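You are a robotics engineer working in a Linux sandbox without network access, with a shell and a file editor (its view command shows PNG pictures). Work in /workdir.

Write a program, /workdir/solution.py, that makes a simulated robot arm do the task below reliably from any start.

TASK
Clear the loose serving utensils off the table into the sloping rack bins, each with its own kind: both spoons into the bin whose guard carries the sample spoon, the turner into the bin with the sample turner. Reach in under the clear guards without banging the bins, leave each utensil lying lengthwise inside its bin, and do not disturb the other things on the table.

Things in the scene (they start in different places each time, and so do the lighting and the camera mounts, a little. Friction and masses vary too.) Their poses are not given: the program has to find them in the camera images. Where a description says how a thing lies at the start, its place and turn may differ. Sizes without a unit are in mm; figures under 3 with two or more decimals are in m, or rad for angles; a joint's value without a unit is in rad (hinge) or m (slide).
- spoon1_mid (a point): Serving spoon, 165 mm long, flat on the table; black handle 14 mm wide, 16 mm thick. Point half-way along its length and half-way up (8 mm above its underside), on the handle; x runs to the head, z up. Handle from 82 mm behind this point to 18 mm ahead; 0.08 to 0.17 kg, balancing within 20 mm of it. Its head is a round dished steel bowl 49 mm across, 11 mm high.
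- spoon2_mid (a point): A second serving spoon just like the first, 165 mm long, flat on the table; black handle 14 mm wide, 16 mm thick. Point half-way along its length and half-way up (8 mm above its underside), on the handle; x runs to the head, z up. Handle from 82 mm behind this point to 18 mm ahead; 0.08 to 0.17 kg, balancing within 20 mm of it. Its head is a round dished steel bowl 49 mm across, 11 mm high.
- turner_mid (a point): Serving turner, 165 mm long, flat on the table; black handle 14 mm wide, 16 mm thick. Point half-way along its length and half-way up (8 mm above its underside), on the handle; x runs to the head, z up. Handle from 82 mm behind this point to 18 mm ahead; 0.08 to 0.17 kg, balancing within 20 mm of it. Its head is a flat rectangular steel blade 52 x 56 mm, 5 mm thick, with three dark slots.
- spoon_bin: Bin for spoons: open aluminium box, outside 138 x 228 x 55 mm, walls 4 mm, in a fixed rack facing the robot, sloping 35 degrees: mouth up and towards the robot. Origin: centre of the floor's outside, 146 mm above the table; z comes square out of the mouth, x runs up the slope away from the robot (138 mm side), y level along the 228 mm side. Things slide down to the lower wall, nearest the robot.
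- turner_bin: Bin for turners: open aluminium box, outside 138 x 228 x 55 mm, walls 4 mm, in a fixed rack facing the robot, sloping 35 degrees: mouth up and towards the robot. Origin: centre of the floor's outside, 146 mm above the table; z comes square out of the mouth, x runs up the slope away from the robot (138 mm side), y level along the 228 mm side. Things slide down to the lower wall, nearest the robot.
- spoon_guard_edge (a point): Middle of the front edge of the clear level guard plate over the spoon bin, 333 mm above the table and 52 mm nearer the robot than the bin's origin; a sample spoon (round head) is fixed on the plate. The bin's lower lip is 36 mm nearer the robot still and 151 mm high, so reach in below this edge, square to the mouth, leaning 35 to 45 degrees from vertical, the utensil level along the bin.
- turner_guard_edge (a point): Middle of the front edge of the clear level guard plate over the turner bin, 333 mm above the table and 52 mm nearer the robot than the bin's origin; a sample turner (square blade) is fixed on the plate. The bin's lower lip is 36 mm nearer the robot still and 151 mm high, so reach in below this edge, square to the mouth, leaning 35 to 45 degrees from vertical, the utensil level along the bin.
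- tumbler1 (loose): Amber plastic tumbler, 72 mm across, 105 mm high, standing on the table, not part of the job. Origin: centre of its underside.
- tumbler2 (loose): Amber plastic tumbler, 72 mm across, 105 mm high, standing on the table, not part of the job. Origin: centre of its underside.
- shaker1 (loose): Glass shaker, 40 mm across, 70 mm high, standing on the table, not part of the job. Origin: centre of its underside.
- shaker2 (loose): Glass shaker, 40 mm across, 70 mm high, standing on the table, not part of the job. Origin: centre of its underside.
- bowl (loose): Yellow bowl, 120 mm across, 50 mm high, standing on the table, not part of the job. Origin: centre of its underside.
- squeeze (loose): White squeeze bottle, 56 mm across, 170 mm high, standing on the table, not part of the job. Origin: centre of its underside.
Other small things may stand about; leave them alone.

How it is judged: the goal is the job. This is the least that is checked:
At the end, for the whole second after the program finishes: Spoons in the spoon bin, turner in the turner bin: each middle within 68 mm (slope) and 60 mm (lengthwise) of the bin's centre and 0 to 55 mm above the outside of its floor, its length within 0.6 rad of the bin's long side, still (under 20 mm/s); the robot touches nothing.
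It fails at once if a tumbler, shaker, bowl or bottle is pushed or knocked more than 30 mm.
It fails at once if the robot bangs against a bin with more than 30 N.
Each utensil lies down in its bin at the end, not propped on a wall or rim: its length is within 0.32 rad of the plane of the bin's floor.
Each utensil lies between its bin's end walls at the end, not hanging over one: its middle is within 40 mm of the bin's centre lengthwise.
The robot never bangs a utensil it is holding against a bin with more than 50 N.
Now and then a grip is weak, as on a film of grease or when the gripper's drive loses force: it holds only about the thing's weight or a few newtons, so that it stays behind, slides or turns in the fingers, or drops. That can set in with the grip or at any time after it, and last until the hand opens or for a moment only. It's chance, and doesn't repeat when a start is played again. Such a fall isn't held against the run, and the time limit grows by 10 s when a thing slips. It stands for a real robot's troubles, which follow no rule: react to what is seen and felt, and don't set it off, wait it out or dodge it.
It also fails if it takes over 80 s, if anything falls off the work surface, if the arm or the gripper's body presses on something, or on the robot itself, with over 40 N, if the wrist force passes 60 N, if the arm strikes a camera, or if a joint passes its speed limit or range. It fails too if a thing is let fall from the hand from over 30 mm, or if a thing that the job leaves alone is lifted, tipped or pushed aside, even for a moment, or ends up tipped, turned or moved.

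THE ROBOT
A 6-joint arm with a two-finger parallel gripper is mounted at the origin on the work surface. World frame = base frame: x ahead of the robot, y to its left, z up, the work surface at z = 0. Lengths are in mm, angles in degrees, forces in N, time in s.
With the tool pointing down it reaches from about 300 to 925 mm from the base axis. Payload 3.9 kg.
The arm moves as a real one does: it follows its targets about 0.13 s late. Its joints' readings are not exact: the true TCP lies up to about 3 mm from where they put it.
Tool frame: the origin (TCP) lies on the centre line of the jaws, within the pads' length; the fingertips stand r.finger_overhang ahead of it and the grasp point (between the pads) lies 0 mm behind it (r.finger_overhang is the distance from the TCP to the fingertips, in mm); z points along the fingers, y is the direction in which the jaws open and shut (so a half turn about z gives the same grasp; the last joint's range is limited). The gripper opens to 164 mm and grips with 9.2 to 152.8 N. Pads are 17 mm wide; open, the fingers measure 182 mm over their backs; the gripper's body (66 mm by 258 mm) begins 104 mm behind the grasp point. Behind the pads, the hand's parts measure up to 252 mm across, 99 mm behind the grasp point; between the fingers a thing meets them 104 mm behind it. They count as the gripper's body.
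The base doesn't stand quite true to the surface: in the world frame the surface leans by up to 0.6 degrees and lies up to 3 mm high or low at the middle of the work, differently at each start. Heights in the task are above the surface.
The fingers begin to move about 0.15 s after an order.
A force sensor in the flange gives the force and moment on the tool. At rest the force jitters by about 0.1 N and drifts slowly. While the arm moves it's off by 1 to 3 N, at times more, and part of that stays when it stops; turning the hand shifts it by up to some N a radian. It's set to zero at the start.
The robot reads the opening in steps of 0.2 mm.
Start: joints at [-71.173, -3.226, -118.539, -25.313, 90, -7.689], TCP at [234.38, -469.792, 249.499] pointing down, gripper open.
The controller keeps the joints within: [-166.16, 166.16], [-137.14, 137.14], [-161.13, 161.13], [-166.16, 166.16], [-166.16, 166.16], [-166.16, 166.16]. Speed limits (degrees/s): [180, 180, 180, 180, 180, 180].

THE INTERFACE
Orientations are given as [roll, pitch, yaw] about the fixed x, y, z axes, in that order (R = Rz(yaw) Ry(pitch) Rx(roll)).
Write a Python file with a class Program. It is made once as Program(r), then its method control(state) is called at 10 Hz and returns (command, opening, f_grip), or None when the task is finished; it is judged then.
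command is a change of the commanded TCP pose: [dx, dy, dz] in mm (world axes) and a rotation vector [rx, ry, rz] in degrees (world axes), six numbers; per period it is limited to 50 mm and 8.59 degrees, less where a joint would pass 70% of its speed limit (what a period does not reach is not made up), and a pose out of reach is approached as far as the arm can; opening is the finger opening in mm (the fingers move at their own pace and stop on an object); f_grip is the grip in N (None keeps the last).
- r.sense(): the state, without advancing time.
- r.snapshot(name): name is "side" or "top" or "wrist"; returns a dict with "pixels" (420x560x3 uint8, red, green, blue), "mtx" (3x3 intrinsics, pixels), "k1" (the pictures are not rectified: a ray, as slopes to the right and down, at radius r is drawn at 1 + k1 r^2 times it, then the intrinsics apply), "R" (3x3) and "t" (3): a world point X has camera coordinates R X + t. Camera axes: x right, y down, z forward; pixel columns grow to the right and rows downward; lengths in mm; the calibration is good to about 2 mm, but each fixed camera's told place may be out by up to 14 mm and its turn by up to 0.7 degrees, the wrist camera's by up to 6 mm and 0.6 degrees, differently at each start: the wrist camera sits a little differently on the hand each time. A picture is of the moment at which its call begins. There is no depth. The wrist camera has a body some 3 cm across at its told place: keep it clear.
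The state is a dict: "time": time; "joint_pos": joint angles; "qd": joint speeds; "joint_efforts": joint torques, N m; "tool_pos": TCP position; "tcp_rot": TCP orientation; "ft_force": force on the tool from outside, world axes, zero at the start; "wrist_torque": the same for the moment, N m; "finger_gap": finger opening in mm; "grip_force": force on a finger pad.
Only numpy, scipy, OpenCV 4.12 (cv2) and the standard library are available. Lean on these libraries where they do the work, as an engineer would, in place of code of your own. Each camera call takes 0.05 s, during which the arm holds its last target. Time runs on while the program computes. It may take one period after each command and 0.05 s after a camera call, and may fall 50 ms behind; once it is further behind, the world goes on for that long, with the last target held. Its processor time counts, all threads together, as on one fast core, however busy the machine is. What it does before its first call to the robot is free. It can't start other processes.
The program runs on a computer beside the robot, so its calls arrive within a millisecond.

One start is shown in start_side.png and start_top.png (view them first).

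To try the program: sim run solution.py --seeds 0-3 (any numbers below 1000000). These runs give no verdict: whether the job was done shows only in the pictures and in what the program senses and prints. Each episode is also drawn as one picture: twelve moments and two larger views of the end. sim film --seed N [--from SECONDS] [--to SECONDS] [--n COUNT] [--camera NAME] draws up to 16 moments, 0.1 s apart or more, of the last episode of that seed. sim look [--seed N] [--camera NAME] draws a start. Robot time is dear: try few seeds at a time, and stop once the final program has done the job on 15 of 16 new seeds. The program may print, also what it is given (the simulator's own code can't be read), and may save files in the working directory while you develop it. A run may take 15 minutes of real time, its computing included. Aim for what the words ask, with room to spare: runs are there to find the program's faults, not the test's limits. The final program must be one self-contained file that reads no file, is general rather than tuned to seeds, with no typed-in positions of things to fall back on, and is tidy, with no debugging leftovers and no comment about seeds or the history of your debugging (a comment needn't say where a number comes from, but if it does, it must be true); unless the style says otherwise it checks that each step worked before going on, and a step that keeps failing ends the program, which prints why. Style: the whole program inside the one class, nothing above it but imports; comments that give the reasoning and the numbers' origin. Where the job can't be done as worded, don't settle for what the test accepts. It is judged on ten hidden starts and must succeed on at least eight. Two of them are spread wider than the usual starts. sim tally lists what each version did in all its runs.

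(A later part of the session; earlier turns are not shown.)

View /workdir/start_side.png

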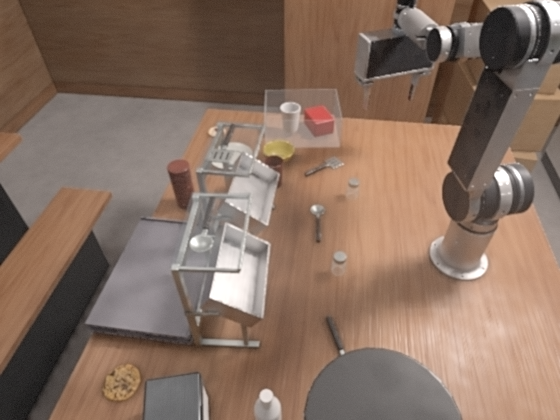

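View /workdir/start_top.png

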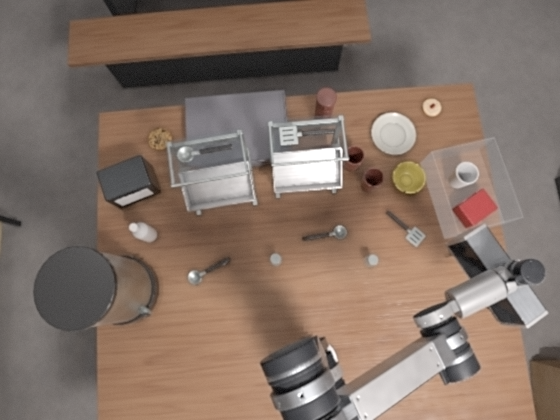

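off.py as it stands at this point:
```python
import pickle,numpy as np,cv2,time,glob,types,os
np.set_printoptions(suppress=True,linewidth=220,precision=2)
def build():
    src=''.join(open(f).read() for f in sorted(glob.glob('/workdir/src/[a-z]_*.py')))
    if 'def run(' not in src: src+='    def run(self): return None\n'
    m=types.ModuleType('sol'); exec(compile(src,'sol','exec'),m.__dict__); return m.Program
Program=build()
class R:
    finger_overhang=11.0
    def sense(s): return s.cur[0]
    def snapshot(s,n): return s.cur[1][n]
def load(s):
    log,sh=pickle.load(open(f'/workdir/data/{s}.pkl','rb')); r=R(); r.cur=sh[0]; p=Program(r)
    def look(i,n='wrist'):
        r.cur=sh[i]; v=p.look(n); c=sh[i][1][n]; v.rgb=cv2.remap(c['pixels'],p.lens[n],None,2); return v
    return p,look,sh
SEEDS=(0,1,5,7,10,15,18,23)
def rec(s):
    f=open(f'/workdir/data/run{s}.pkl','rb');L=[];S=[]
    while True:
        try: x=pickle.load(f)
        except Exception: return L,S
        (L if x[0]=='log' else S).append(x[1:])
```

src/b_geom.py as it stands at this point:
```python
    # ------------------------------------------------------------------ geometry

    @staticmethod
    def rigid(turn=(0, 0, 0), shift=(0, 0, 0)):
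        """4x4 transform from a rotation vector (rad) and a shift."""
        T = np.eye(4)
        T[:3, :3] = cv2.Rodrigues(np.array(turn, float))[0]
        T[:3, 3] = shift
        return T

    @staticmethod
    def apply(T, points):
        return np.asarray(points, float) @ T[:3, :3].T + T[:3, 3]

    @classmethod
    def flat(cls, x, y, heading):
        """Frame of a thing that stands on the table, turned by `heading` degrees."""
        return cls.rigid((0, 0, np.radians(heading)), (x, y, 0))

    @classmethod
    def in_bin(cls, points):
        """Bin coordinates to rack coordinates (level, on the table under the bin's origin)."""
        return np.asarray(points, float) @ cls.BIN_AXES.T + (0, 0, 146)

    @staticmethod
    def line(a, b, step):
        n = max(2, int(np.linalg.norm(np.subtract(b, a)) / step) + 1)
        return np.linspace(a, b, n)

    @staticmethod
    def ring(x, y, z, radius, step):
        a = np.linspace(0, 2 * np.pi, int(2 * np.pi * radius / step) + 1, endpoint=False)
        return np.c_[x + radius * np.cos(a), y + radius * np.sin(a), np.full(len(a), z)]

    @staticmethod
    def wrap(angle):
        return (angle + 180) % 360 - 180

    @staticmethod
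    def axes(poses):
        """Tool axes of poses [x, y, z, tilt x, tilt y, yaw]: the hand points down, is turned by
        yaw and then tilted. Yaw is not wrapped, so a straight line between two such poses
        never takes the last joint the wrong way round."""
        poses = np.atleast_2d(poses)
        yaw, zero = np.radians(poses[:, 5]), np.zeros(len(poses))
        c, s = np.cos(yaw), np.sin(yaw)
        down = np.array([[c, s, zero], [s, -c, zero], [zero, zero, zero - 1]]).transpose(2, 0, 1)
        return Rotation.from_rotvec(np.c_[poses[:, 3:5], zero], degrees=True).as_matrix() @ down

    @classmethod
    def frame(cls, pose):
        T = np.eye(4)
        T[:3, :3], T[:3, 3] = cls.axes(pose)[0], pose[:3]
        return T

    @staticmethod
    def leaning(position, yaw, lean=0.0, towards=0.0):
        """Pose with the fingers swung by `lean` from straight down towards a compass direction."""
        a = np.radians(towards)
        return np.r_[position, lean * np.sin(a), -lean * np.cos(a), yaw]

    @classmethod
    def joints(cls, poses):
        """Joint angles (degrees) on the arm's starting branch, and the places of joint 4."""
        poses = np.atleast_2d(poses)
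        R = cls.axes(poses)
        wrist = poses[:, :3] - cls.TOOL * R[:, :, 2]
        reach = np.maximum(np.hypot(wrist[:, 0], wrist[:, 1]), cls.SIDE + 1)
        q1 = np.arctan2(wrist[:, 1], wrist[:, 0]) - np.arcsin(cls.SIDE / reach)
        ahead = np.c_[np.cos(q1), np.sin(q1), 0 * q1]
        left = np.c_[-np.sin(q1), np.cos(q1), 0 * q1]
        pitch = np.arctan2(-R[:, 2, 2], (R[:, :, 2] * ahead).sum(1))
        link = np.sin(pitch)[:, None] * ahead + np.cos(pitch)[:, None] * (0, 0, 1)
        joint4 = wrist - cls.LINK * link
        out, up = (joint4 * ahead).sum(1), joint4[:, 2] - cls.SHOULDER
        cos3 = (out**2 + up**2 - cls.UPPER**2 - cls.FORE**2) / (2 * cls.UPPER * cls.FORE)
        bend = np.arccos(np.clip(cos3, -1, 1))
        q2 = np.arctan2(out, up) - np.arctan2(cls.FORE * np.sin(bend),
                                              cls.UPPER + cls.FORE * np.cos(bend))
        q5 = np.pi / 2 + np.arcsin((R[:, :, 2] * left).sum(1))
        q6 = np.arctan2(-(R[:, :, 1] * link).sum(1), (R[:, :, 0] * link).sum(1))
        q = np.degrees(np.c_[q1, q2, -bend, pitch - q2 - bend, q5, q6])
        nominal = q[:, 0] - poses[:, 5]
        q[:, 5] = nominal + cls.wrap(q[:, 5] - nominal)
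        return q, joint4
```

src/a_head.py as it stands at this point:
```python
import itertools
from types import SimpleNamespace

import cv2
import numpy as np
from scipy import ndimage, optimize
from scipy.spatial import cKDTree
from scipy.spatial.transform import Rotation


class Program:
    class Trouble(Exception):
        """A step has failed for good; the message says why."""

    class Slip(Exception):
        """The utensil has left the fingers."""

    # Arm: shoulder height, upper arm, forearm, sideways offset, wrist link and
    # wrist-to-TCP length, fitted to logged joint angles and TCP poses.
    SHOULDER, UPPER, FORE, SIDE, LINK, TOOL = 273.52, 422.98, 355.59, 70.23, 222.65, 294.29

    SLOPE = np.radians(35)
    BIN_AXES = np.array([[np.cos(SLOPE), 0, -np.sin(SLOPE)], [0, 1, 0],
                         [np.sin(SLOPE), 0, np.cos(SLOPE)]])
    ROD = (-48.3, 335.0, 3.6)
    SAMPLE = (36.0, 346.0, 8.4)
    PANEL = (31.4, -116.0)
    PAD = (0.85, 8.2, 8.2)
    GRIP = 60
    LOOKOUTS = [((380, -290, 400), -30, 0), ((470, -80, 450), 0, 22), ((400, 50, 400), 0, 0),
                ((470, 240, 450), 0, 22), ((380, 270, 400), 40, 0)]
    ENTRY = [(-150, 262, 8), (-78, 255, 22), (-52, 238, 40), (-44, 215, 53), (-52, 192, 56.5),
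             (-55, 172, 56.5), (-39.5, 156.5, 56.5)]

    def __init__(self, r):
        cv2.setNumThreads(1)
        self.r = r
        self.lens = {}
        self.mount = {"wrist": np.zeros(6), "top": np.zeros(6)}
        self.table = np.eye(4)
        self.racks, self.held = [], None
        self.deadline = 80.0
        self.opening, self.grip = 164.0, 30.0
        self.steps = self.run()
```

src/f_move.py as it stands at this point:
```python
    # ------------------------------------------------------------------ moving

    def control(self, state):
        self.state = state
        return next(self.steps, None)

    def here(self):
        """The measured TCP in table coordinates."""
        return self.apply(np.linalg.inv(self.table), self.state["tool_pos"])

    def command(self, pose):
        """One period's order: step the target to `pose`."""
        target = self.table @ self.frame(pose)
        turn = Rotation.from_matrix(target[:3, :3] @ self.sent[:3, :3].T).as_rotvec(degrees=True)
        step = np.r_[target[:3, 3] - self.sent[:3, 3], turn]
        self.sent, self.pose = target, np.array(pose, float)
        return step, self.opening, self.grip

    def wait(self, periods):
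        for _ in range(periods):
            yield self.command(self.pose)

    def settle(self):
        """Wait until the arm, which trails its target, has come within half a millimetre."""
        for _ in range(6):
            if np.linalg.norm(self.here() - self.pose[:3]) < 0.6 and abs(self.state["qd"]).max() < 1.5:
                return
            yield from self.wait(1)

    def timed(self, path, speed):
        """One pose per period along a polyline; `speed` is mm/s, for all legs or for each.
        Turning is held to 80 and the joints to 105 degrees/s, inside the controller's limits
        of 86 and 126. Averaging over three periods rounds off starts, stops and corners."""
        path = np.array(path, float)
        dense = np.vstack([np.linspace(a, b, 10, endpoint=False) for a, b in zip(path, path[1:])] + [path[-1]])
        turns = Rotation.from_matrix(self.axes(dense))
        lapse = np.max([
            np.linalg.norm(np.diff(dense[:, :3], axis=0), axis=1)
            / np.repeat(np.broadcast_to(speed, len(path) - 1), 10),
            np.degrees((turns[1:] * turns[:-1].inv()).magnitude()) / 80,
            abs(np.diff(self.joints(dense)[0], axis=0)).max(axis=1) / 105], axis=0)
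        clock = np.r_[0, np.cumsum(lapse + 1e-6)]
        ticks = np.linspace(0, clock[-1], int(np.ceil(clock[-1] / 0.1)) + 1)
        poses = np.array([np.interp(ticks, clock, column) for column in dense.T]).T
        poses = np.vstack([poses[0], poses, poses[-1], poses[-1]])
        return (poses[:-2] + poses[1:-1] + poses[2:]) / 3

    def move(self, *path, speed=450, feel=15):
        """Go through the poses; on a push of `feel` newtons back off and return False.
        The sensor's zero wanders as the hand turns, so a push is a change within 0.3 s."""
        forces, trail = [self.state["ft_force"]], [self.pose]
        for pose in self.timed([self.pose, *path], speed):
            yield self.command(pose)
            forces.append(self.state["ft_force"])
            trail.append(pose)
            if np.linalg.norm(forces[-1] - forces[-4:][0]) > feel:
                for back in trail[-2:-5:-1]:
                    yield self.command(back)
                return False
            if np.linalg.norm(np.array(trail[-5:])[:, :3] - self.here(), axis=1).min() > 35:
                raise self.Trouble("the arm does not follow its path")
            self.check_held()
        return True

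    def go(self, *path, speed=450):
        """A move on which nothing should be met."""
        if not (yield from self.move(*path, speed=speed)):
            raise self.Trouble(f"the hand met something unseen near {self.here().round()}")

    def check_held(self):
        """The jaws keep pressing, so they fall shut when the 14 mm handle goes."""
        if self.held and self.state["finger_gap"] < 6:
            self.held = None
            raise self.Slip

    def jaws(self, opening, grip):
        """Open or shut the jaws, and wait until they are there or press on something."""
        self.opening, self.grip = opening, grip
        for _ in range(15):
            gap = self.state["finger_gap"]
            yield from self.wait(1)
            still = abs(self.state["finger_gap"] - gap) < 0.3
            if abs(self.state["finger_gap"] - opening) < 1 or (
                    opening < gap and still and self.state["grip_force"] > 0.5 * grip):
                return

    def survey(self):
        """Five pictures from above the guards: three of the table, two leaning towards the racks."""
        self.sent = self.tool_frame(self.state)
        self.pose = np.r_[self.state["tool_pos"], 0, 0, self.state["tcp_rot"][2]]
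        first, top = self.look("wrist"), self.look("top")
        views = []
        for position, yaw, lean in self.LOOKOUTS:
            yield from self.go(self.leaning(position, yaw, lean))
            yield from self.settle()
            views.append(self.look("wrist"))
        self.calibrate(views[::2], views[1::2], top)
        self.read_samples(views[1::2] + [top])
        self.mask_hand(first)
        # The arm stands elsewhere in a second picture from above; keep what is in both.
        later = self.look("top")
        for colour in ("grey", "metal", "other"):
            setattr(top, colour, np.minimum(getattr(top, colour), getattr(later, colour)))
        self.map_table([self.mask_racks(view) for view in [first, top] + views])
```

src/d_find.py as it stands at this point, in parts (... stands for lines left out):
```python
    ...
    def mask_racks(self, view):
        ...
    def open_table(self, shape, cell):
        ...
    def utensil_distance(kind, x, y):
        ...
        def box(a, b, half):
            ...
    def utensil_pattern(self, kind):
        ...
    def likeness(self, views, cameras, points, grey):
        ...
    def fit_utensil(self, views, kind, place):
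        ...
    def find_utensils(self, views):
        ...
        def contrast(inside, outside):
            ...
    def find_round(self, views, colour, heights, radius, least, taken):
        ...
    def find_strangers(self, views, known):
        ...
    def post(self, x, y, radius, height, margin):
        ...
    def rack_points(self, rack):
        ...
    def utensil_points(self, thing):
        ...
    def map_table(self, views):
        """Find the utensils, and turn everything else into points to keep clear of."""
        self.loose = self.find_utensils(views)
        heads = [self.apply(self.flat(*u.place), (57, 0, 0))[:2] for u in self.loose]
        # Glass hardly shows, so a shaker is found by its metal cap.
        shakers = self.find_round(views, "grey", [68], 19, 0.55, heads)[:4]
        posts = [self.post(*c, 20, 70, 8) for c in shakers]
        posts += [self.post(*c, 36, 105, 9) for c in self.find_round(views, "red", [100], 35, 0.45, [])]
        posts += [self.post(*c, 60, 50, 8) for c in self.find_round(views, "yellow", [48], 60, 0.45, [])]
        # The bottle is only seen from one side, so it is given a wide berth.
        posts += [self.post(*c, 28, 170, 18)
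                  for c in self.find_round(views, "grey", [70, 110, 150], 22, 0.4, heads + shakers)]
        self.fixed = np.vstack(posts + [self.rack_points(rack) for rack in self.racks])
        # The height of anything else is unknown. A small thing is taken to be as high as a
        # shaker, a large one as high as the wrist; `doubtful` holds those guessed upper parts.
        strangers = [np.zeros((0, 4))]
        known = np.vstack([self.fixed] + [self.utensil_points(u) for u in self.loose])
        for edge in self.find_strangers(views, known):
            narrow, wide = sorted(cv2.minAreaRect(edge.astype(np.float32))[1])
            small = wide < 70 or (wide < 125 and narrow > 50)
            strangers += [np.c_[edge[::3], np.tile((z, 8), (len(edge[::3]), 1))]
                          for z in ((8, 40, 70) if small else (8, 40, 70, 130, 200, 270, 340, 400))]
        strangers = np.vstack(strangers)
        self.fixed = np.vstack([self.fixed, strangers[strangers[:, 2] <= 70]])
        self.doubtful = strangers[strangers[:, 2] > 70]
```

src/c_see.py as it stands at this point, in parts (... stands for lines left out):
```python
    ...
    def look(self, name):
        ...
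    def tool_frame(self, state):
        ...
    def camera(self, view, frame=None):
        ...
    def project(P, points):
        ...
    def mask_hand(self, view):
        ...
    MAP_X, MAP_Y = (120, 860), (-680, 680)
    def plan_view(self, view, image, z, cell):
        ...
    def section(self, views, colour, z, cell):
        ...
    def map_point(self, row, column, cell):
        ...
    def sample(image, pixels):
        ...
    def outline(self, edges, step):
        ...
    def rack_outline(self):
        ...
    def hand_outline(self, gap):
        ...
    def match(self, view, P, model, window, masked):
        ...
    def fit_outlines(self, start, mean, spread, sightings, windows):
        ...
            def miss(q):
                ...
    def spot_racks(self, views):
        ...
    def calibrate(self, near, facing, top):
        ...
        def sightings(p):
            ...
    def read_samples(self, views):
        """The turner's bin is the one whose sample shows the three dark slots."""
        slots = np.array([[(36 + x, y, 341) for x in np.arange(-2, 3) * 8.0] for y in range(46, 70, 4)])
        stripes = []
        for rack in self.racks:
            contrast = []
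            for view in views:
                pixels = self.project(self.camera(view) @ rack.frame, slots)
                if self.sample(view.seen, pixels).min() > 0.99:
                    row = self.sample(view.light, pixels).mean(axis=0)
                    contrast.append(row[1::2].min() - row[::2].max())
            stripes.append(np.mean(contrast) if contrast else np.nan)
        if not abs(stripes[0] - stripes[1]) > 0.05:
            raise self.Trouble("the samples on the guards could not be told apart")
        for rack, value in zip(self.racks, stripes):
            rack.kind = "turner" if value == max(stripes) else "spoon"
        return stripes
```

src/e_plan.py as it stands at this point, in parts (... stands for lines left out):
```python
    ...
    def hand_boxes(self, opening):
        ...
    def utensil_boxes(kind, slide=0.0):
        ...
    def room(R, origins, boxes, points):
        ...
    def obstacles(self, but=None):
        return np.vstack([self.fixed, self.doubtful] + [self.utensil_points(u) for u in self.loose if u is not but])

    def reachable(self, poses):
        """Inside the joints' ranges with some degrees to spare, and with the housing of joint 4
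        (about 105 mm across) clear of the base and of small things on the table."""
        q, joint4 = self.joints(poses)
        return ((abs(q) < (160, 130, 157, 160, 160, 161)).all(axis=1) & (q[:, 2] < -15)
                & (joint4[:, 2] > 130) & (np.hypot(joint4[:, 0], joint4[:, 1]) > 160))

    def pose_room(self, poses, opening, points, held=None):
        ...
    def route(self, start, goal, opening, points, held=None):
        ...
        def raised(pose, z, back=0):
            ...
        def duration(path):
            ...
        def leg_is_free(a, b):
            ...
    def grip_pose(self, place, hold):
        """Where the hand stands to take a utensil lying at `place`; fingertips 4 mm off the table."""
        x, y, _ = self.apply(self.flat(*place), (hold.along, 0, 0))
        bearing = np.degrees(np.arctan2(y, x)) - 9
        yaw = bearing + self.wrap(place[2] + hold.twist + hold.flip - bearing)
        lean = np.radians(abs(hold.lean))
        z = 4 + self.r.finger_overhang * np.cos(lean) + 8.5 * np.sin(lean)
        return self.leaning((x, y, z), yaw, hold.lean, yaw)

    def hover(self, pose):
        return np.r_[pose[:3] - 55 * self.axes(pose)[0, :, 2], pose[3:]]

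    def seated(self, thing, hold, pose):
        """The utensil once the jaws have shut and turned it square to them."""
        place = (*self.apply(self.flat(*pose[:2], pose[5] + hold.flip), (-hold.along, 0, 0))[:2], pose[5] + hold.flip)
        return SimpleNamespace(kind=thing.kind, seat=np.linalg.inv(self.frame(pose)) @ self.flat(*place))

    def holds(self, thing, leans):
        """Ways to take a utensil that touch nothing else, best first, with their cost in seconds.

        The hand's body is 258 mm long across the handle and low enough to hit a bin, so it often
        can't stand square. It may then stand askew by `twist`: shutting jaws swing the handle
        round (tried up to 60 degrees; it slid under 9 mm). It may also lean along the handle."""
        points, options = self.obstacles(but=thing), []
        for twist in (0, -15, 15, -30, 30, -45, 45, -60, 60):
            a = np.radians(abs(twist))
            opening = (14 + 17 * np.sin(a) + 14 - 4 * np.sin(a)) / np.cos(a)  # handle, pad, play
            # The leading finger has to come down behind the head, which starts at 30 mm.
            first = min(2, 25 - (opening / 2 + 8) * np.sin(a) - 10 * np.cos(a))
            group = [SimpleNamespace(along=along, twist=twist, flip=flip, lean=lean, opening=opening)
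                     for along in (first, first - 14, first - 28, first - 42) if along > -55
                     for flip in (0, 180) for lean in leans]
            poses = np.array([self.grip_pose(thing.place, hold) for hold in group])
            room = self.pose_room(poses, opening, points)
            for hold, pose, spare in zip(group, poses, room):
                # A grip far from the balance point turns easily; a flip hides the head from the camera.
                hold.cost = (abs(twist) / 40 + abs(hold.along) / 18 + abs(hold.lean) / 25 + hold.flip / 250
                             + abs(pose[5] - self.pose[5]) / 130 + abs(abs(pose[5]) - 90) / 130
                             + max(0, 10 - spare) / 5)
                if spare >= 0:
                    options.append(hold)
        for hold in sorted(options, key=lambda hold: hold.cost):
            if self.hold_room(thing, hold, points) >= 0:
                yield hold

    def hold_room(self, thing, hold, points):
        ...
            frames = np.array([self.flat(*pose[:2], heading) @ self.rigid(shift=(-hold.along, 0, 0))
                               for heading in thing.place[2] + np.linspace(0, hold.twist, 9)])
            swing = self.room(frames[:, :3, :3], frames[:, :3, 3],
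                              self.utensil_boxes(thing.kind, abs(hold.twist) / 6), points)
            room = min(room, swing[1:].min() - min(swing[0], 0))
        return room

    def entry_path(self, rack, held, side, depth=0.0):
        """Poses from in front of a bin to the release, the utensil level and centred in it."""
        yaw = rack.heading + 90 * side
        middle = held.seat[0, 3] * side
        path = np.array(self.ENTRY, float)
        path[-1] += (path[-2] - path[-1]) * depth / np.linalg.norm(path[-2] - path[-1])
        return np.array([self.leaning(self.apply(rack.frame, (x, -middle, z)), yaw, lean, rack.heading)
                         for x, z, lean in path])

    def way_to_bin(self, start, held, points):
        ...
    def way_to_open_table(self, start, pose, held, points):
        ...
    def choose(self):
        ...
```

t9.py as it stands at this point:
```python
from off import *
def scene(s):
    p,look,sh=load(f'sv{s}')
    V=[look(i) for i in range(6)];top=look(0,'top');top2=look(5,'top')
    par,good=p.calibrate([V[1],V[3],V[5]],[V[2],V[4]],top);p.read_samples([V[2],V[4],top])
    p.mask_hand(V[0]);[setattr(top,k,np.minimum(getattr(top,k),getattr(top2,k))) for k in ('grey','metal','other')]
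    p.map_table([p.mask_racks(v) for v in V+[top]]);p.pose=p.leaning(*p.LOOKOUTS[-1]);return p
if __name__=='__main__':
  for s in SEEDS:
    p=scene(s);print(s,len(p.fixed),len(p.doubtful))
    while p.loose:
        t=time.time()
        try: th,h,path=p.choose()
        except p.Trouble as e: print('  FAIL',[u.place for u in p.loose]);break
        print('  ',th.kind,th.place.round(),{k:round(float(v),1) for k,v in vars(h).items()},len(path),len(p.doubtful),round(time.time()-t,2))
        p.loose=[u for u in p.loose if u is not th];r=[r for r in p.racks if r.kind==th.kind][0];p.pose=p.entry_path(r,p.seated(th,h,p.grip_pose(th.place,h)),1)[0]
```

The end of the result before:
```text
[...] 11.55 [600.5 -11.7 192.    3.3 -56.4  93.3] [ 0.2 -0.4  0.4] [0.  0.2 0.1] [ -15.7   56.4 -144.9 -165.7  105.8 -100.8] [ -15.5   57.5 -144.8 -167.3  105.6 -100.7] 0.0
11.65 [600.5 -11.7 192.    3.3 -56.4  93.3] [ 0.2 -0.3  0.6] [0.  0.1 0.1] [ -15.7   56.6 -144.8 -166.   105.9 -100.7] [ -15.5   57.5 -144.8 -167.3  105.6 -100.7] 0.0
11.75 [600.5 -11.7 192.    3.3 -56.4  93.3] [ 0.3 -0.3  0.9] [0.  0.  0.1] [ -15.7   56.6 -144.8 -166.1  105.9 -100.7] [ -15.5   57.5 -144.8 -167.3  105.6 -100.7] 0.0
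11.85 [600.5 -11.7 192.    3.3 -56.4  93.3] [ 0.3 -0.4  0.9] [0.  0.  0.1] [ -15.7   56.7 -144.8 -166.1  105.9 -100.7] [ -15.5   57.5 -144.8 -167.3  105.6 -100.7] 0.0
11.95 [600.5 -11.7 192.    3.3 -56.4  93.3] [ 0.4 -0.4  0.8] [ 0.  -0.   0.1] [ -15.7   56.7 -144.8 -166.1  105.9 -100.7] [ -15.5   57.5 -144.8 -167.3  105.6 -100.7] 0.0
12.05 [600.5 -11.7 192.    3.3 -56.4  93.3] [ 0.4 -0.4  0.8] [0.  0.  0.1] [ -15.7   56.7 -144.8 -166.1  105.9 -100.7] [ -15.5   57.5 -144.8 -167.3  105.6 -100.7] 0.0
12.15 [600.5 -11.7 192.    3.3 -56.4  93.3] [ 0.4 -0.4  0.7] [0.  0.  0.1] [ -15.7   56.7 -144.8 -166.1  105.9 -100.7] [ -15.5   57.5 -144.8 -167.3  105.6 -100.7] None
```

```bash
cd /workdir; cat > t10.py <<'E'
from off import *
from scipy.spatial.transform import Rotation as Ro
P=Program
def topose(pos,R):
    z=R[:,2];ax=np.cross([0,0,-1],z);a=np.arctan2(np.linalg.norm(ax),-z[2]);rv=ax/np.linalg.norm(ax)*a
    D=Ro.from_rotvec(-rv).as_matrix()@R
    return np.r_[pos,np.degrees(rv[:2]),np.degrees(np.arctan2(D[1,0],D[0,0]))]
def pose(X,Y,h,u,y,z,th,phi,side=1,gam=0):
    R=Ro.from_euler('z',h,degrees=True)*Ro.from_euler('y',-th,degrees=True)*Ro.from_euler('x',phi,degrees=True)*Ro.from_euler('z',90*side+gam,degrees=True)*Ro.from_euler('x',180,degrees=True)
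    return topose(P.apply(P.flat(X,Y,h),(u,y,z)),R.as_matrix())
if __name__=='__main__':
  for X,Y,h in ((650,-10,3),(630,-10,0),(630,-10,-6),(610,10,-6),(630,270,4),(610,250,8)):
    print(X,Y,h)
    for th,u,z in ((48,-50,150),(52,-45,153),(56.5,-39.5,156.5)):
        print('  ',th,[P.joints(pose(X,Y,h,u,0,z,th,phi))[0][0,3].round().item() for phi in (-30,-20,-10,0,10,15,20,25,30,40)])
E
python3 t10.py
```

```text
650 -10 3
   48 [-151.0, -156.0, -158.0, -157.0, -150.0, -145.0, -139.0, -131.0, -121.0, -94.0]
   52 [-157.0, -162.0, -165.0, -163.0, -158.0, -153.0, -147.0, -139.0, -130.0, -102.0]
   56.5 [-162.0, -168.0, -171.0, -170.0, -164.0, -160.0, -155.0, -148.0, -139.0, -111.0]
630 -10 0
   48 [-151.0, -158.0, -162.0, -162.0, -158.0, -153.0, -148.0, -140.0, -131.0, -105.0]
   52 [-157.0, -164.0, -168.0, -169.0, -165.0, -161.0, -156.0, -149.0, -140.0, -113.0]
   56.5 [-163.0, -170.0, -174.0, -175.0, -171.0, -168.0, -163.0, -157.0, -148.0, -123.0]
630 -10 -6
   48 [-141.0, -151.0, -159.0, -162.0, -162.0, -160.0, -157.0, -152.0, -146.0, -127.0]
   52 [-148.0, -158.0, -165.0, -169.0, -168.0, -167.0, -163.0, -159.0, -153.0, -136.0]
   56.5 [-154.0, -164.0, -171.0, -175.0, -175.0, -173.0, -170.0, -166.0, -160.0, -144.0]
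610 10 -6
   48 [-141.0, -153.0, -162.0, -167.0, -168.0, -167.0, -164.0, -159.0, -154.0, -135.0]
   52 [-148.0, -160.0, -168.0, -174.0, -175.0, -173.0, -170.0, -166.0, -161.0, -144.0]
   56.5 [-154.0, -166.0, -174.0, -180.0, -180.0, -179.0, -176.0, -173.0, -168.0, -152.0]
630 270 4
   48 [-103.0, -121.0, -134.0, -144.0, -151.0, -153.0, -154.0, -155.0, -154.0, -151.0]
   52 [-111.0, -128.0, -141.0, -150.0, -157.0, -159.0, -160.0, -160.0, -160.0, -156.0]
   56.5 [-119.0, -135.0, -148.0, -157.0, -163.0, -164.0, -165.0, -166.0, -165.0, -161.0]
610 250 8
   48 [-118.0, -133.0, -144.0, -152.0, -157.0, -158.0, -158.0, -157.0, -155.0, -148.0]
   52 [-125.0, -140.0, -151.0, -159.0, -163.0, -164.0, -164.0, -163.0, -161.0, -154.0]
   56.5 [-133.0, -147.0, -157.0, -165.0, -169.0, -170.0, -170.0, -168.0, -166.0, -159.0]
```

```bash
cd /workdir/src; python3 - <<'E'
import re
s=open('b_geom.py').read()
a=s.index("    @staticmethod\n    def axes");b=s.index("        wrist = poses")
s=s[:a]+'''    @staticmethod
    def axes(poses):
        """Tool axes of poses [x, y, z, roll, pitch, yaw]. With all angles 0 the hand points down.
        Pitch swings the fingers forward about the jaws' axis, roll swings them to the left about
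        a level axis. A gripped utensil lies along that axis, so it stays level between poses.
        Yaw is not wrapped, so the last joint is never sent the wrong way round."""
        angles = np.atleast_2d(poses)[:, [5, 3, 4]] * (1, 1, -1)
        return Rotation.from_euler("ZXY", angles, degrees=True).as_matrix() * (1, -1, -1)

    @classmethod
    def frame(cls, pose):
        T = np.eye(4)
        T[:3, :3], T[:3, 3] = cls.axes(pose)[0], pose[:3]
        return T

    def joints(self, poses):
        """Joint angles (degrees) on the arm's starting branch, and the places of joint 4."""
        poses = np.atleast_2d(poses)
        R = self.table[:3, :3] @ self.axes(poses)
'''+s[b:].replace("cls.","self.").replace("wrist = poses[:, :3] -","wrist = self.apply(self.table, poses[:, :3]) -")
open('b_geom.py','w').write(s)

s=open('a_head.py').read()
a=s.index("    LOOKOUTS");b=s.index("\n    def __init__")
s=s[:a]+'''    LOOKOUTS = np.array([(380, -290, 400, 0, 0, -30), (470, -80, 450, 0, 22, 0), (400, 50, 400, 0, 0, 0),
                         (470, 240, 450, 0, 22, 0), (380, 270, 400, 0, 0, 40)], float)
    PITCHES = (0, -12, 12, -22, 22, -32, 32)
'''+s[b:]
open('a_head.py','w').write(s)

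s=open('f_move.py').read()
s=s.replace("""        for position, yaw, lean in self.LOOKOUTS:
            yield from self.go(self.leaning(position, yaw, lean))""","""        for lookout in self.LOOKOUTS:
            yield from self.go(lookout)""")
a=s.index("    def settle");b=s.index("    def timed")
s=s[:a]+'''    def settle(self):
        """Wait for the arm, which trails its target, and check that it has arrived."""
        for _ in range(8):
            if abs(self.state["qd"]).max() < 2.5 and np.linalg.norm(self.here() - self.pose[:3]) < 2:
                return
            yield from self.wait(1)
        # The controller drops what it can't reach in a period; make that up.
        self.sent = self.tool_frame(self.state)
        yield from self.wait(5)
        if np.linalg.norm(self.here() - self.pose[:3]) > 3:
            raise self.Trouble("the arm does not reach its target")

'''+s[b:]
open('f_move.py','w').write(s)

s=open('d_find.py').read()
s=s.replace("        self.fixed = np.vstack(posts + [self.rack_points(rack) for rack in self.racks])\n","        for rack in self.racks:\n            rack.points = self.rack_points(rack)\n")
s=s.replace("np.vstack([self.fixed] + [self.utensil_points(u) for u in self.loose])","np.vstack(posts + [rack.points for rack in self.racks] + [self.utensil_points(u) for u in self.loose])")
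s=s.replace("np.vstack([self.fixed, strangers[strangers[:, 2] <= 70]])","np.vstack(posts + [strangers[strangers[:, 2] <= 70]])")
open('d_find.py','w').write(s)

s=open('e_plan.py').read()
s=s.replace("""        return np.vstack([self.fixed, self.doubtful] + [self.utensil_points(u) for u in self.loose if u is not but])""","""        \"\"\"Points [x, y, z, margin] on everything but one rack or utensil.\"\"\"
        return np.vstack([self.fixed, self.doubtful] + [rack.points for rack in self.racks if rack is not but]
                         + [self.utensil_points(u) for u in self.loose if u is not but])""")
s=s.replace("(160, 130, 157, 160, 160, 161)","(160, 130, 158, 163.5, 160, 161)").replace("joint4[:, 2] > 130","joint4[:, 2] > 125")
s=s.replace("""        lean = np.radians(abs(hold.lean))
        z = 4 + self.r.finger_overhang * np.cos(lean) + 8.5 * np.sin(lean)
        return self.leaning((x, y, z), yaw, hold.lean, yaw)""","""        return np.array([x, y, self.grip_height(hold.pitch), 0, hold.pitch, yaw])

    def grip_height(self, pitch):
        \"\"\"TCP height that puts the fingertips' lowest corner 3.5 mm off the table.\"\"\"
        a = np.radians(abs(pitch))
        return 3.5 + self.r.finger_overhang * np.cos(a) + 8.5 * np.sin(a)""").replace("lying at `place`; fingertips 4 mm off the table.","lying at `place`.")
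s=s.replace("def holds(self, thing, leans):","def holds(self, thing, pitches):").replace("lean=lean,","pitch=pitch,").replace("for lean in leans]","for pitch in pitches]").replace("abs(hold.lean) / 25","pitches[hold.pitch]")
s=s.replace("It may also lean along the handle.","It may also be pitched;\n        `pitches` maps each allowed pitch to its cost.")
a=s.index("    def entry_path")
s=s[:a]+'''    def entry_path(self, rack, held, side, lean, early=0.0):
        """Poses from in front of a bin to the release, and the least room (mm) in its mouth.

        The hand's body reaches 129 mm up from the fingers and must pass under the guard's rod,
        while the utensil's head (28 mm) and then the lower finger (20 mm when open) pass over
        the bin's lip. The more the hand leans, the wider the gap between rod and lip looks to
        it: 150 mm at 45 degrees, which is too little, and 169 mm at 58. So the path is laid
        out from the lip's inner edge, `up` across the fingers and `back` along them, for the
        middle of the handle. The hand leans over while its body is still short of the rod."""
        lip = self.in_bin((-65, 0, 55))[::2]
        pitch = np.radians(abs(held.pitch))
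        # How far behind the handle the body (104 mm behind the TCP, 66 thick) or its rail begins.
        face = self.grip_height(held.pitch) - 8 + min(104 * np.cos(pitch) - 33 * np.sin(pitch),
                                                      99 * np.cos(pitch) - 18 * np.sin(pitch))

        def directions(angle):
            c, s = np.cos(np.radians(angle)), np.sin(np.radians(angle))
            return np.array([[c, s], [-s, c]])

        def short_of_rod(angle, room):
            return (directions(angle) @ (self.ROD[:2] - lip))[1] + self.ROD[2] + room - face

        gap = (directions(lean) @ (self.ROD[:2] - lip))[0] - self.ROD[2] - 129
        skew = np.radians(lean) - self.SLOPE  # against the bin's walls and floor
        up = (gap + 20) / 2 - 1
        # The head's low edge ends 4 mm off the floor, which is 51 mm below the lip.
        back = 8 + (up - 28) * -np.tan(skew) - (51 - 4) / np.cos(skew) + early
        # At the neck the body draws level with the rod; the wall has fallen away a little by then.
        neck = max(short_of_rod(lean, 4), back + 12)
        head = 28 + min(neck, 0) * np.tan(skew)
        neck_up = max((gap + head) / 2 - 1, up)
        steps = [(8, -40, 125), (24, 45, max(short_of_rod(24, 25), 70)), (42, 58, max(short_of_rod(42, 20), 35)),
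                 (lean, 52, max(short_of_rod(lean, 16), 14)), (lean, neck_up, neck), (lean, up, back)]
        middle = self.apply(held.seat, (0, 0, 8))
        poses = []
        for angle, *offset in steps:
            x, z = lip + offset @ directions(angle)
            pose = np.r_[self.apply(rack.frame, (x, 0, z)), -side * angle, held.pitch, rack.heading + 90 * side]
            pose[:3] -= self.axes(pose)[0] @ middle
            poses.append(pose)
        return np.array(poses), (gap - max(head, 20)) / 2

    def entries(self, held):
        """The workable ways into the held utensil's bin, as (cost, side, lean), best first.
        Joint 4 runs out of range as the hand leans, soonest for a rack straight ahead; a hand
        that is pitched along the handle comes from the side, and can lean further."""
        rack = self.rack_for(held.kind)
        points, options = self.obstacles(but=rack), []
        for side in (-1, 1):
            for lean in (58, 56.5, 55, 53.5, 52):
                path, room = self.entry_path(rack, held, side, lean)
                if room > 4 and self.reachable(path).all():
                    if self.pose_room(np.vstack([path, (path[1:] + path[:-1]) / 2]), 22, points, held).min() >= 0:
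                        options.append((max(0, 9.5 - room) * 0.9, side, lean))
                        break
        return sorted(options)

    def rack_for(self, kind):
        return next(rack for rack in self.racks if rack.kind == kind)

    def pitch_costs(self, kind):
        """The pitches with which this kind of utensil can be brought into its bin, and their cost."""
        costs = {}
        for pitch in self.PITCHES:
            seat = np.linalg.inv(self.frame((0, 0, self.grip_height(pitch), 0, pitch, 0)))
            options = self.entries(SimpleNamespace(kind=kind, pitch=pitch, seat=seat))
            if options:
                costs[pitch] = options[0][0] + abs(pitch) / 40
        return costs

    def way_to_bin(self, start, held, points):
        """(side, lean, route to the bin's front) for the held utensil, or None."""
        for _, side, lean in sorted(self.entries(held), key=lambda e: e[0] + abs(90 * e[1] - start[5]) / 120):
            front = self.entry_path(self.rack_for(held.kind), held, side, lean)[0][0]
            path = self.route(start, front, 14, points, held)
            if path is not None:
                return side, lean, path
        return None

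    def way_to_open_table(self, pose, held, points):
        """A route to the nearest spot where a utensil, taken at `pose`, can be put down and then
        be gripped in a way that suits its bin. Returns the route and the last pose, or None."""
        shifts = np.array([(dx, dy, 1, 0, 0, turn) for turn, dx, dy in itertools.product(
            (0, -25, 25, -50, 50), (0, -25, -50, -80, -120, -170), (0, -30, 30, -70, 70, -130, 130))])
        shifts = shifts[np.argsort(np.hypot(shifts[:, 0], shifts[:, 1]) + abs(shifts[:, 5]))][1:]
        lift = np.array([0, 0, 12, 0, 0, 0])
        for goals in np.array_split(pose + shifts, 7):
            goals = goals[self.pose_room(goals, 30, points, held) >= 4]
            if not len(goals):
                continue
            again = goals.copy()
            again[:, :3] += self.axes(goals) @ held.seat[:3, 3]
            good = np.zeros(len(goals), bool)
            for pitch in self.rack_for(held.kind).pitches:
                again[:, 2], again[:, 4] = self.grip_height(pitch), pitch
                good |= self.pose_room(again, 30, points) >= 8
            for goal in goals[good][:4]:
                path = self.route(pose + lift, goal + lift, 14, points, held)
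                if path is not None and self.pose_room(self.hover(goal), 30, points)[0] >= 0:
                    return np.vstack([pose + lift, path]), goal
        return None

    def choose(self):
        """The next utensil, the hold on it and the route there. If none can go straight to its
        bin, one is first moved into the open; if that fails too, guessed heights are dropped."""
        for rack in self.racks:
            rack.pitches = rack.pitches or self.pitch_costs(rack.kind)
        for direct in (True, False):
            choices = []
            for thing in self.loose:
                points = self.obstacles(but=thing)
                pitches = self.rack_for(thing.kind).pitches if direct else {p: abs(p) / 25 for p in self.PITCHES}
                for hold in itertools.islice(self.holds(thing, pitches) if pitches else (), 6):
                    pose = self.grip_pose(thing.place, hold)
                    held = self.seated(thing, hold, pose)
                    if (self.way_to_bin(pose + (0, 0, 25, 0, 0, 0), held, points) if direct
                            else self.way_to_open_table(pose, held, points)):
                        choices.append((hold.cost, thing, hold, pose))
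                        break
            for _, thing, hold, pose in sorted(choices, key=lambda choice: choice[0]):
                path = self.route(self.pose, self.hover(pose), hold.opening, self.obstacles())
                if path is not None:
                    return thing, hold, path, direct
        if len(self.doubtful):
            self.doubtful = self.doubtful[:0]
            for rack in self.racks:
                rack.pitches = None
            return self.choose()
        raise self.Trouble("no utensil can be taken to its bin without touching something else")

'''
s=s.replace("SimpleNamespace(kind=thing.kind, seat=","SimpleNamespace(kind=thing.kind, pitch=hold.pitch, seat=")
open('e_plan.py','w').write(s)
s=open('c_see.py').read()
s=s.replace("load=[]","pitches=None")
open('c_see.py','w').write(s)
E
cd ..; sed -i 's/p.pose=p.leaning(\*p.LOOKOUTS\[-1\])/p.pose=p.LOOKOUTS[-1]/; s/th,h,path=p.choose()/th,h,path,direct=p.choose()/; s/len(path),len(p.doubtful)/direct,len(path),len(p.doubtful),np.round(p.entries(p.seated(th,h,p.grip_pose(th.place,h))),1).tolist()/; s/,1)\[0\]$/,1,56)[0][0]/' t9.py; echo "    print([(r.kind,r.frame[:2,3].round(),round(r.heading),{k:round(float(v),1) for k,v in r.pitches.items()}) for r in p.racks])" >> t9.py; python3 t9.py
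cat > t11.py <<'E'
from t9 import *
from types import SimpleNamespace as N
p=scene(0);p.racks[0].frame=p.flat(650,0,0);p.racks[0].heading=0;p.table=np.eye(4);rack=p.racks[0]
ys=np.arange(-114,115,2.)
rod=np.array([(-48.3+3.6*np.cos(a),y,335+3.6*np.sin(a),0) for a in np.linspace(0,6.28,12) for y in ys]+[(x,y,331.5,0) for x in range(-45,88,6) for y in ys]+[(x,y,z,0) for x in range(-44,88,3) for y in (-112,-103,103,112) for z in (323,331)])
b=p.in_bin([(-65,y,z) for y in ys for z in range(5,56,2)]+[(-69,y,55) for y in ys]+[(x,y,4) for x in range(-64,66,2) for y in ys]+[(65,y,55) for y in ys]+[(x,y,z) for x in range(-64,66,3) for y in (-110,110) for z in range(5,56,5)]);b=np.c_[b,0*b[:,0]]
rod[:,0]+=650;b[:,0]+=650
def boxes(g):
    h=g/2;return np.array([((-33,-129,-237),(33,129,-104)),((-18,-126,-104),(18,126,-99)),((-9,h,-35),(9,h+8,11)),((-9,-h-8,-35),(9,-h,11)),((-16,h,-86),(16,h+11,-35)),((-16,-h-11,-86),(16,-h,-35))],float)
U=np.array([((-83,-7,0),(30,7,16)),((30,-28,0),(83,28,5)),((45,-24.5,6),(71,24.5,11))],float)
for pitch in (0,12,22,32):
  for lean in (58,55,52):
    seat=np.linalg.inv(p.frame((0,0,p.grip_height(pitch),0,pitch,0)));held=N(kind='turner',pitch=pitch,seat=seat)
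    path,room=p.entry_path(rack,held,1,lean);o=[]
    for a,c in zip(path,path[1:]):
        Q=np.linspace(a,c,12);R=p.axes(Q)
        o.append([p.room(R,Q[:,:3],boxes(14),rod).min(),p.room(R,Q[:,:3],boxes(22),b).min(),p.room(R@seat[:3,:3],Q[:,:3]+R@seat[:3,3],U,b).min()])
    mid=p.apply(np.linalg.inv(rack.frame)@p.frame(path[-1])@seat,(0,0,8))
    print(pitch,lean,round(room,1),np.round(o).astype(int).tolist(),((mid-(0,0,146))@p.BIN_AXES).round(1),mid[2].round(),abs(p.joints(path)[0][:,2:4]).max(0).round())
E
python3 t11.py
```

```text
0 1824 1280
   spoon [452.  53. 103.] {'along': 2.0, 'twist': 15.0, 'flip': 0.0, 'pitch': -22.0, 'opening': 32.5, 'cost': 2.8} True 1 1280 [[1.0, -1.0, 56.5], [1.0, 1.0, 56.5]] 0.3
   spoon [471. 329. 101.] {'along': -6.3, 'twist': -45.0, 'flip': 0.0, 'pitch': 32.0, 'opening': 52.6, 'cost': 4.7} True 3 1280 [[1.6, -1.0, 58.0], [1.6, 1.0, 58.0]] 0.19
  FAIL [array([ 595.02, -322.28,   40.75])]
[('spoon', array([648., -36.]), -5, {-22: 1.5, 22: 1.5, -32: 2.4, 32: 2.4}), ('turner', array([655., 305.]), 3, {0: 0.0, -12: 0.3, 12: 0.3, -22: 0.6, 22: 0.6, -32: 2.4, 32: 2.4})]
1 2137 1395
   spoon [ 515. -276.   12.] {'along': 2.0, 'twist': 0.0, 'flip': 0.0, 'pitch': -12.0, 'opening': 28.0, 'cost': 1.4} True 2 1395 [[0.2, -1.0, 56.5]] 0.4
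   turner [478. -55. 147.] {'along': -12.0, 'twist': 0.0, 'flip': 0.0, 'pitch': -22.0, 'opening': 28.0, 'cost': 2.1} True 3 1395 [[0.0, 1.0, 58.0], [4.5, -1.0, 53.5]] 0.23
   spoon [411. 172.  67.] {'along': 2.0, 'twist': -30.0, 'flip': 0.0, 'pitch': -12.0, 'opening': 39.8, 'cost': 2.2} True 3 1395 [[0.2, -1.0, 56.5]] 0.12
[('spoon', array([652.,  -9.]), 3, {0: 4.4, -12: 0.5, 12: 0.5, -22: 0.6, 22: 0.6, -32: 2.4, 32: 2.4}), ('turner', array([631., 266.]), 4, {0: 0.0, -12: 0.3, 12: 0.3, -22: 0.6, 22: 0.6, -32: 2.4, 32: 2.4})]
5 2164 1320
   spoon [ 425. -280.  327.] {'along': 2.0, 'twist': 0.0, 'flip': 0.0, 'pitch': 0.0, 'opening': 28.0, 'cost': 1.1} True 1 1320 [[0.0, -1.0, 58.0], [0.0, 1.0, 58.0]] 0.3
   spoon [403. 357. 118.] {'along': 2.0, 'twist': -30.0, 'flip': 0.0, 'pitch': 0.0, 'opening': 39.8, 'cost': 2.0} True 2 1320 [[0.0, -1.0, 58.0], [0.0, 1.0, 58.0]] 0.18
   turner [ 478. -128.  151.] {'along': 2.0, 'twist': -15.0, 'flip': 0.0, 'pitch': -22.0, 'opening': 32.5, 'cost': 2.3} True 2 1320 [[0.0, 1.0, 58.0], [2.7, -1.0, 55.0]] 0.12
[('turner', array([656., -11.]), -5, {-12: 3.5, 12: 3.5, -22: 0.6, 22: 0.6, -32: 2.4, 32: 2.4}), ('spoon', array([627., 278.]), -3, {0: 0.0, -12: 0.3, 12: 0.3, -22: 0.6, 22: 0.6})]
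7 1839 1240
   turner [373. 276. 290.] {'along': 2.0, 'twist': 0.0, 'flip': 0.0, 'pitch': 0.0, 'opening': 28.0, 'cost': 1.1} True 1 1240 [[0.0, -1.0, 58.0], [0.0, 1.0, 58.0]] 0.27
   spoon [ 379. -241.  122.] {'along': 2.0, 'twist': -15.0, 'flip': 0.0, 'pitch': 22.0, 'opening': 32.5, 'cost': 2.3} True 3 1240 [[1.0, 1.0, 56.5]] 0.17
   spoon [ 554. -165.  169.] {'along': 2.0, 'twist': 0.0, 'flip': 180.0, 'pitch': 32.0, 'opening': 28.0, 'cost': 4.8} True 3 1240 [[1.6, 1.0, 58.0], [4.6, -1.0, 55.0]] 0.11
[('spoon', array([640., -20.]), -1, {-22: 1.5, 22: 1.5, -32: 2.4, 32: 2.4}), ('turner', array([638., 268.]), -1, {0: 0.0, -12: 0.3, 12: 0.3, -22: 0.6, 22: 0.6, -32: 2.4, 32: 2.4})]
10 2005 1225
   turner [ 450. -227.  284.] {'along': 2.0, 'twist': -15.0, 'flip': 0.0, 'pitch': 12.0, 'opening': 32.5, 'cost': 1.8} True 1 1225 [[0.0, -1.0, 58.0]] 0.74
   spoon [491. 219. 232.] {'along': 2.0, 'twist': 0.0, 'flip': 180.0, 'pitch': 22.0, 'opening': 28.0, 'cost': 3.4} True 2 1225 [[0.0, 1.0, 58.0], [4.5, -1.0, 53.5]] 0.53
   spoon [523.  29.  87.] {'along': -34.9, 'twist': 60.0, 'flip': 0.0, 'pitch': -22.0, 'opening': 78.5, 'cost': 4.9} True 3 1225 [[0.0, -1.0, 58.0], [2.7, 1.0, 55.0]] 0.18
[('spoon', array([662., -39.]), -4, {0: 4.4, -12: 1.7, 12: 1.7, -22: 0.6, 22: 0.6, -32: 2.4, 32: 2.4}), ('turner', array([644., 268.]), 4, {-12: 0.3, 12: 0.3, -22: 0.6, 22: 0.6, -32: 2.4, 32: 2.4})]
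15 1887 1350
   turner [331. 293. 293.] {'along': 2.0, 'twist': 0.0, 'flip': 0.0, 'pitch': 0.0, 'opening': 28.0, 'cost': 1.1} True 1 1350 [[0.0, -1.0, 58.0], [0.0, 1.0, 58.0]] 0.28
   spoon [ 481. -213.  238.] {'along': 2.0, 'twist': 0.0, 'flip': 180.0, 'pitch': 22.0, 'opening': 28.0, 'cost': 2.8} True 3 1350 [[1.0, -1.0, 56.5], [2.7, 1.0, 55.0]] 0.17
   spoon [520.  22.  93.] {'along': -20.9, 'twist': 60.0, 'flip': 0.0, 'pitch': -22.0, 'opening': 78.5, 'cost': 5.7} True 2 1350 [[2.7, 1.0, 55.0], [4.5, -1.0, 53.5]] 0.1
[('spoon', array([652., -10.]), -5, {-22: 1.5, 22: 1.5, -32: 2.4, 32: 2.4}), ('turner', array([647., 267.]), -2, {0: 0.0, -12: 0.3, 12: 0.3, -22: 0.6, 22: 0.6, -32: 2.4, 32: 2.4})]
18 1639 1265
   spoon [ 484. -377.   18.] {'along': 2.0, 'twist': 30.0, 'flip': 0.0, 'pitch': -12.0, 'opening': 39.8, 'cost': 1.5} True 2 1265 [[0.0, -1.0, 58.0], [0.0, 1.0, 58.0]] 0.36
   turner [487. 275.  63.] {'along': 2.0, 'twist': -30.0, 'flip': 0.0, 'pitch': 22.0, 'opening': 39.8, 'cost': 2.2} True 3 1265 [[0.0, 1.0, 58.0]] 0.2
   spoon [476. -20.  83.] {'along': -6.3, 'twist': -45.0, 'flip': 0.0, 'pitch': 22.0, 'opening': 52.6, 'cost': 3.3} True 3 1265 [[0.0, -1.0, 58.0], [2.7, 1.0, 55.0]] 0.11
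[('turner', array([638., -14.]), 1, {-22: 0.6, 22: 0.6, -32: 2.4, 32: 2.4}), ('spoon', array([661., 287.]), -5, {0: 0.0, -12: 0.3, 12: 0.3, -22: 0.6, 22: 0.6})]
23 1977 1445
   spoon [395. 186. 228.] {'along': 2.0, 'twist': 0.0, 'flip': 180.0, 'pitch': -22.0, 'opening': 28.0, 'cost': 2.7} True 1 1445 [[1.0, -1.0, 56.5], [1.0, 1.0, 56.5]] 0.34
   turner [ 561. -347.   77.] {'along': 2.0, 'twist': -30.0, 'flip': 0.0, 'pitch': 12.0, 'opening': 39.8, 'cost': 3.6} True 2 1445 [[0.0, -1.0, 58.0], [0.0, 1.0, 58.0]] 0.24
   spoon [ 503. -162.   92.] {'along': 2.0, 'twist': -30.0, 'flip': 0.0, 'pitch': 32.0, 'opening': 39.8, 'cost': 5.5} True 3 1445 [[1.6, 1.0, 58.0], [3.2, -1.0, 56.5]] 0.1
[('spoon', array([652., -17.]), -4, {-22: 1.5, 22: 1.5, -32: 2.4, 32: 2.4}), ('turner', array([650., 304.]), -3, {0: 0.0, -12: 0.3, 12: 0.3, -22: 0.6, 22: 0.6})]
0 58 10.2 [[20, 20, 20], [20, 20, 20], [20, 20, 20], [16, 10, 15], [11, 7, 4]] [-21.1   0.   26.3] 155.0 [150. 175.]
0 55 8.4 [[20, 20, 20], [20, 20, 20], [20, 20, 20], [14, 8, 9], [9, 5, 4]] [-25.    0.   25.1] 152.0 [150. 170.]
0 52 4.6 [[20, 20, 20], [20, 20, 20], [20, 20, 20], [11, 8, 4], [6, 4, 4]] [-29.    0.   23.8] 149.0 [150. 166.]
12 58 10.2 [[20, 20, 20], [20, 20, 20], [20, 20, 20], [14, 10, 13], [11, 7, 4]] [-21.1   0.   26.3] 155.0 [150. 170.]
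12 55 7.9 [[20, 20, 20], [20, 20, 20], [20, 20, 20], [12, 9, 8], [9, 5, 4]] [-25.    0.   25.1] 152.0 [151. 166.]
12 52 4.0 [[20, 20, 20], [20, 20, 20], [20, 20, 20], [9, 9, 4], [6, 3, 4]] [-29.    0.   23.8] 149.0 [151. 161.]
22 58 10.2 [[20, 20, 20], [20, 20, 20], [20, 20, 20], [13, 10, 10], [11, 7, 4]] [-21.1   0.   26.3] 155.0 [150. 163.]
22 55 6.4 [[20, 20, 20], [20, 20, 20], [20, 20, 20], [10, 10, 6], [8, 5, 4]] [-25.    0.   25.1] 152.0 [151. 157.]
22 52 2.7 [[20, 20, 20], [20, 20, 20], [20, 20, 20], [7, 10, 3], [4, 3, 3]] [-29.    0.   23.8] 149.0 [151. 151.]
32 58 7.8 [[20, 20, 20], [20, 20, 20], [20, 20, 20], [11, 13, 7], [9, 7, 4]] [-21.1  -0.   26.3] 155.0 [150. 147.]
32 55 4.4 [[20, 20, 20], [20, 20, 20], [16, 20, 20], [8, 12, 4], [6, 5, 4]] [-25.    0.   25.1] 152.0 [150. 141.]
32 52 2.3 [[20, 20, 20], [20, 20, 20], [16, 20, 20], [6, 12, 3], [4, 3, 1]] [-29.    0.   23.8] 149.0 [152. 135.]
```

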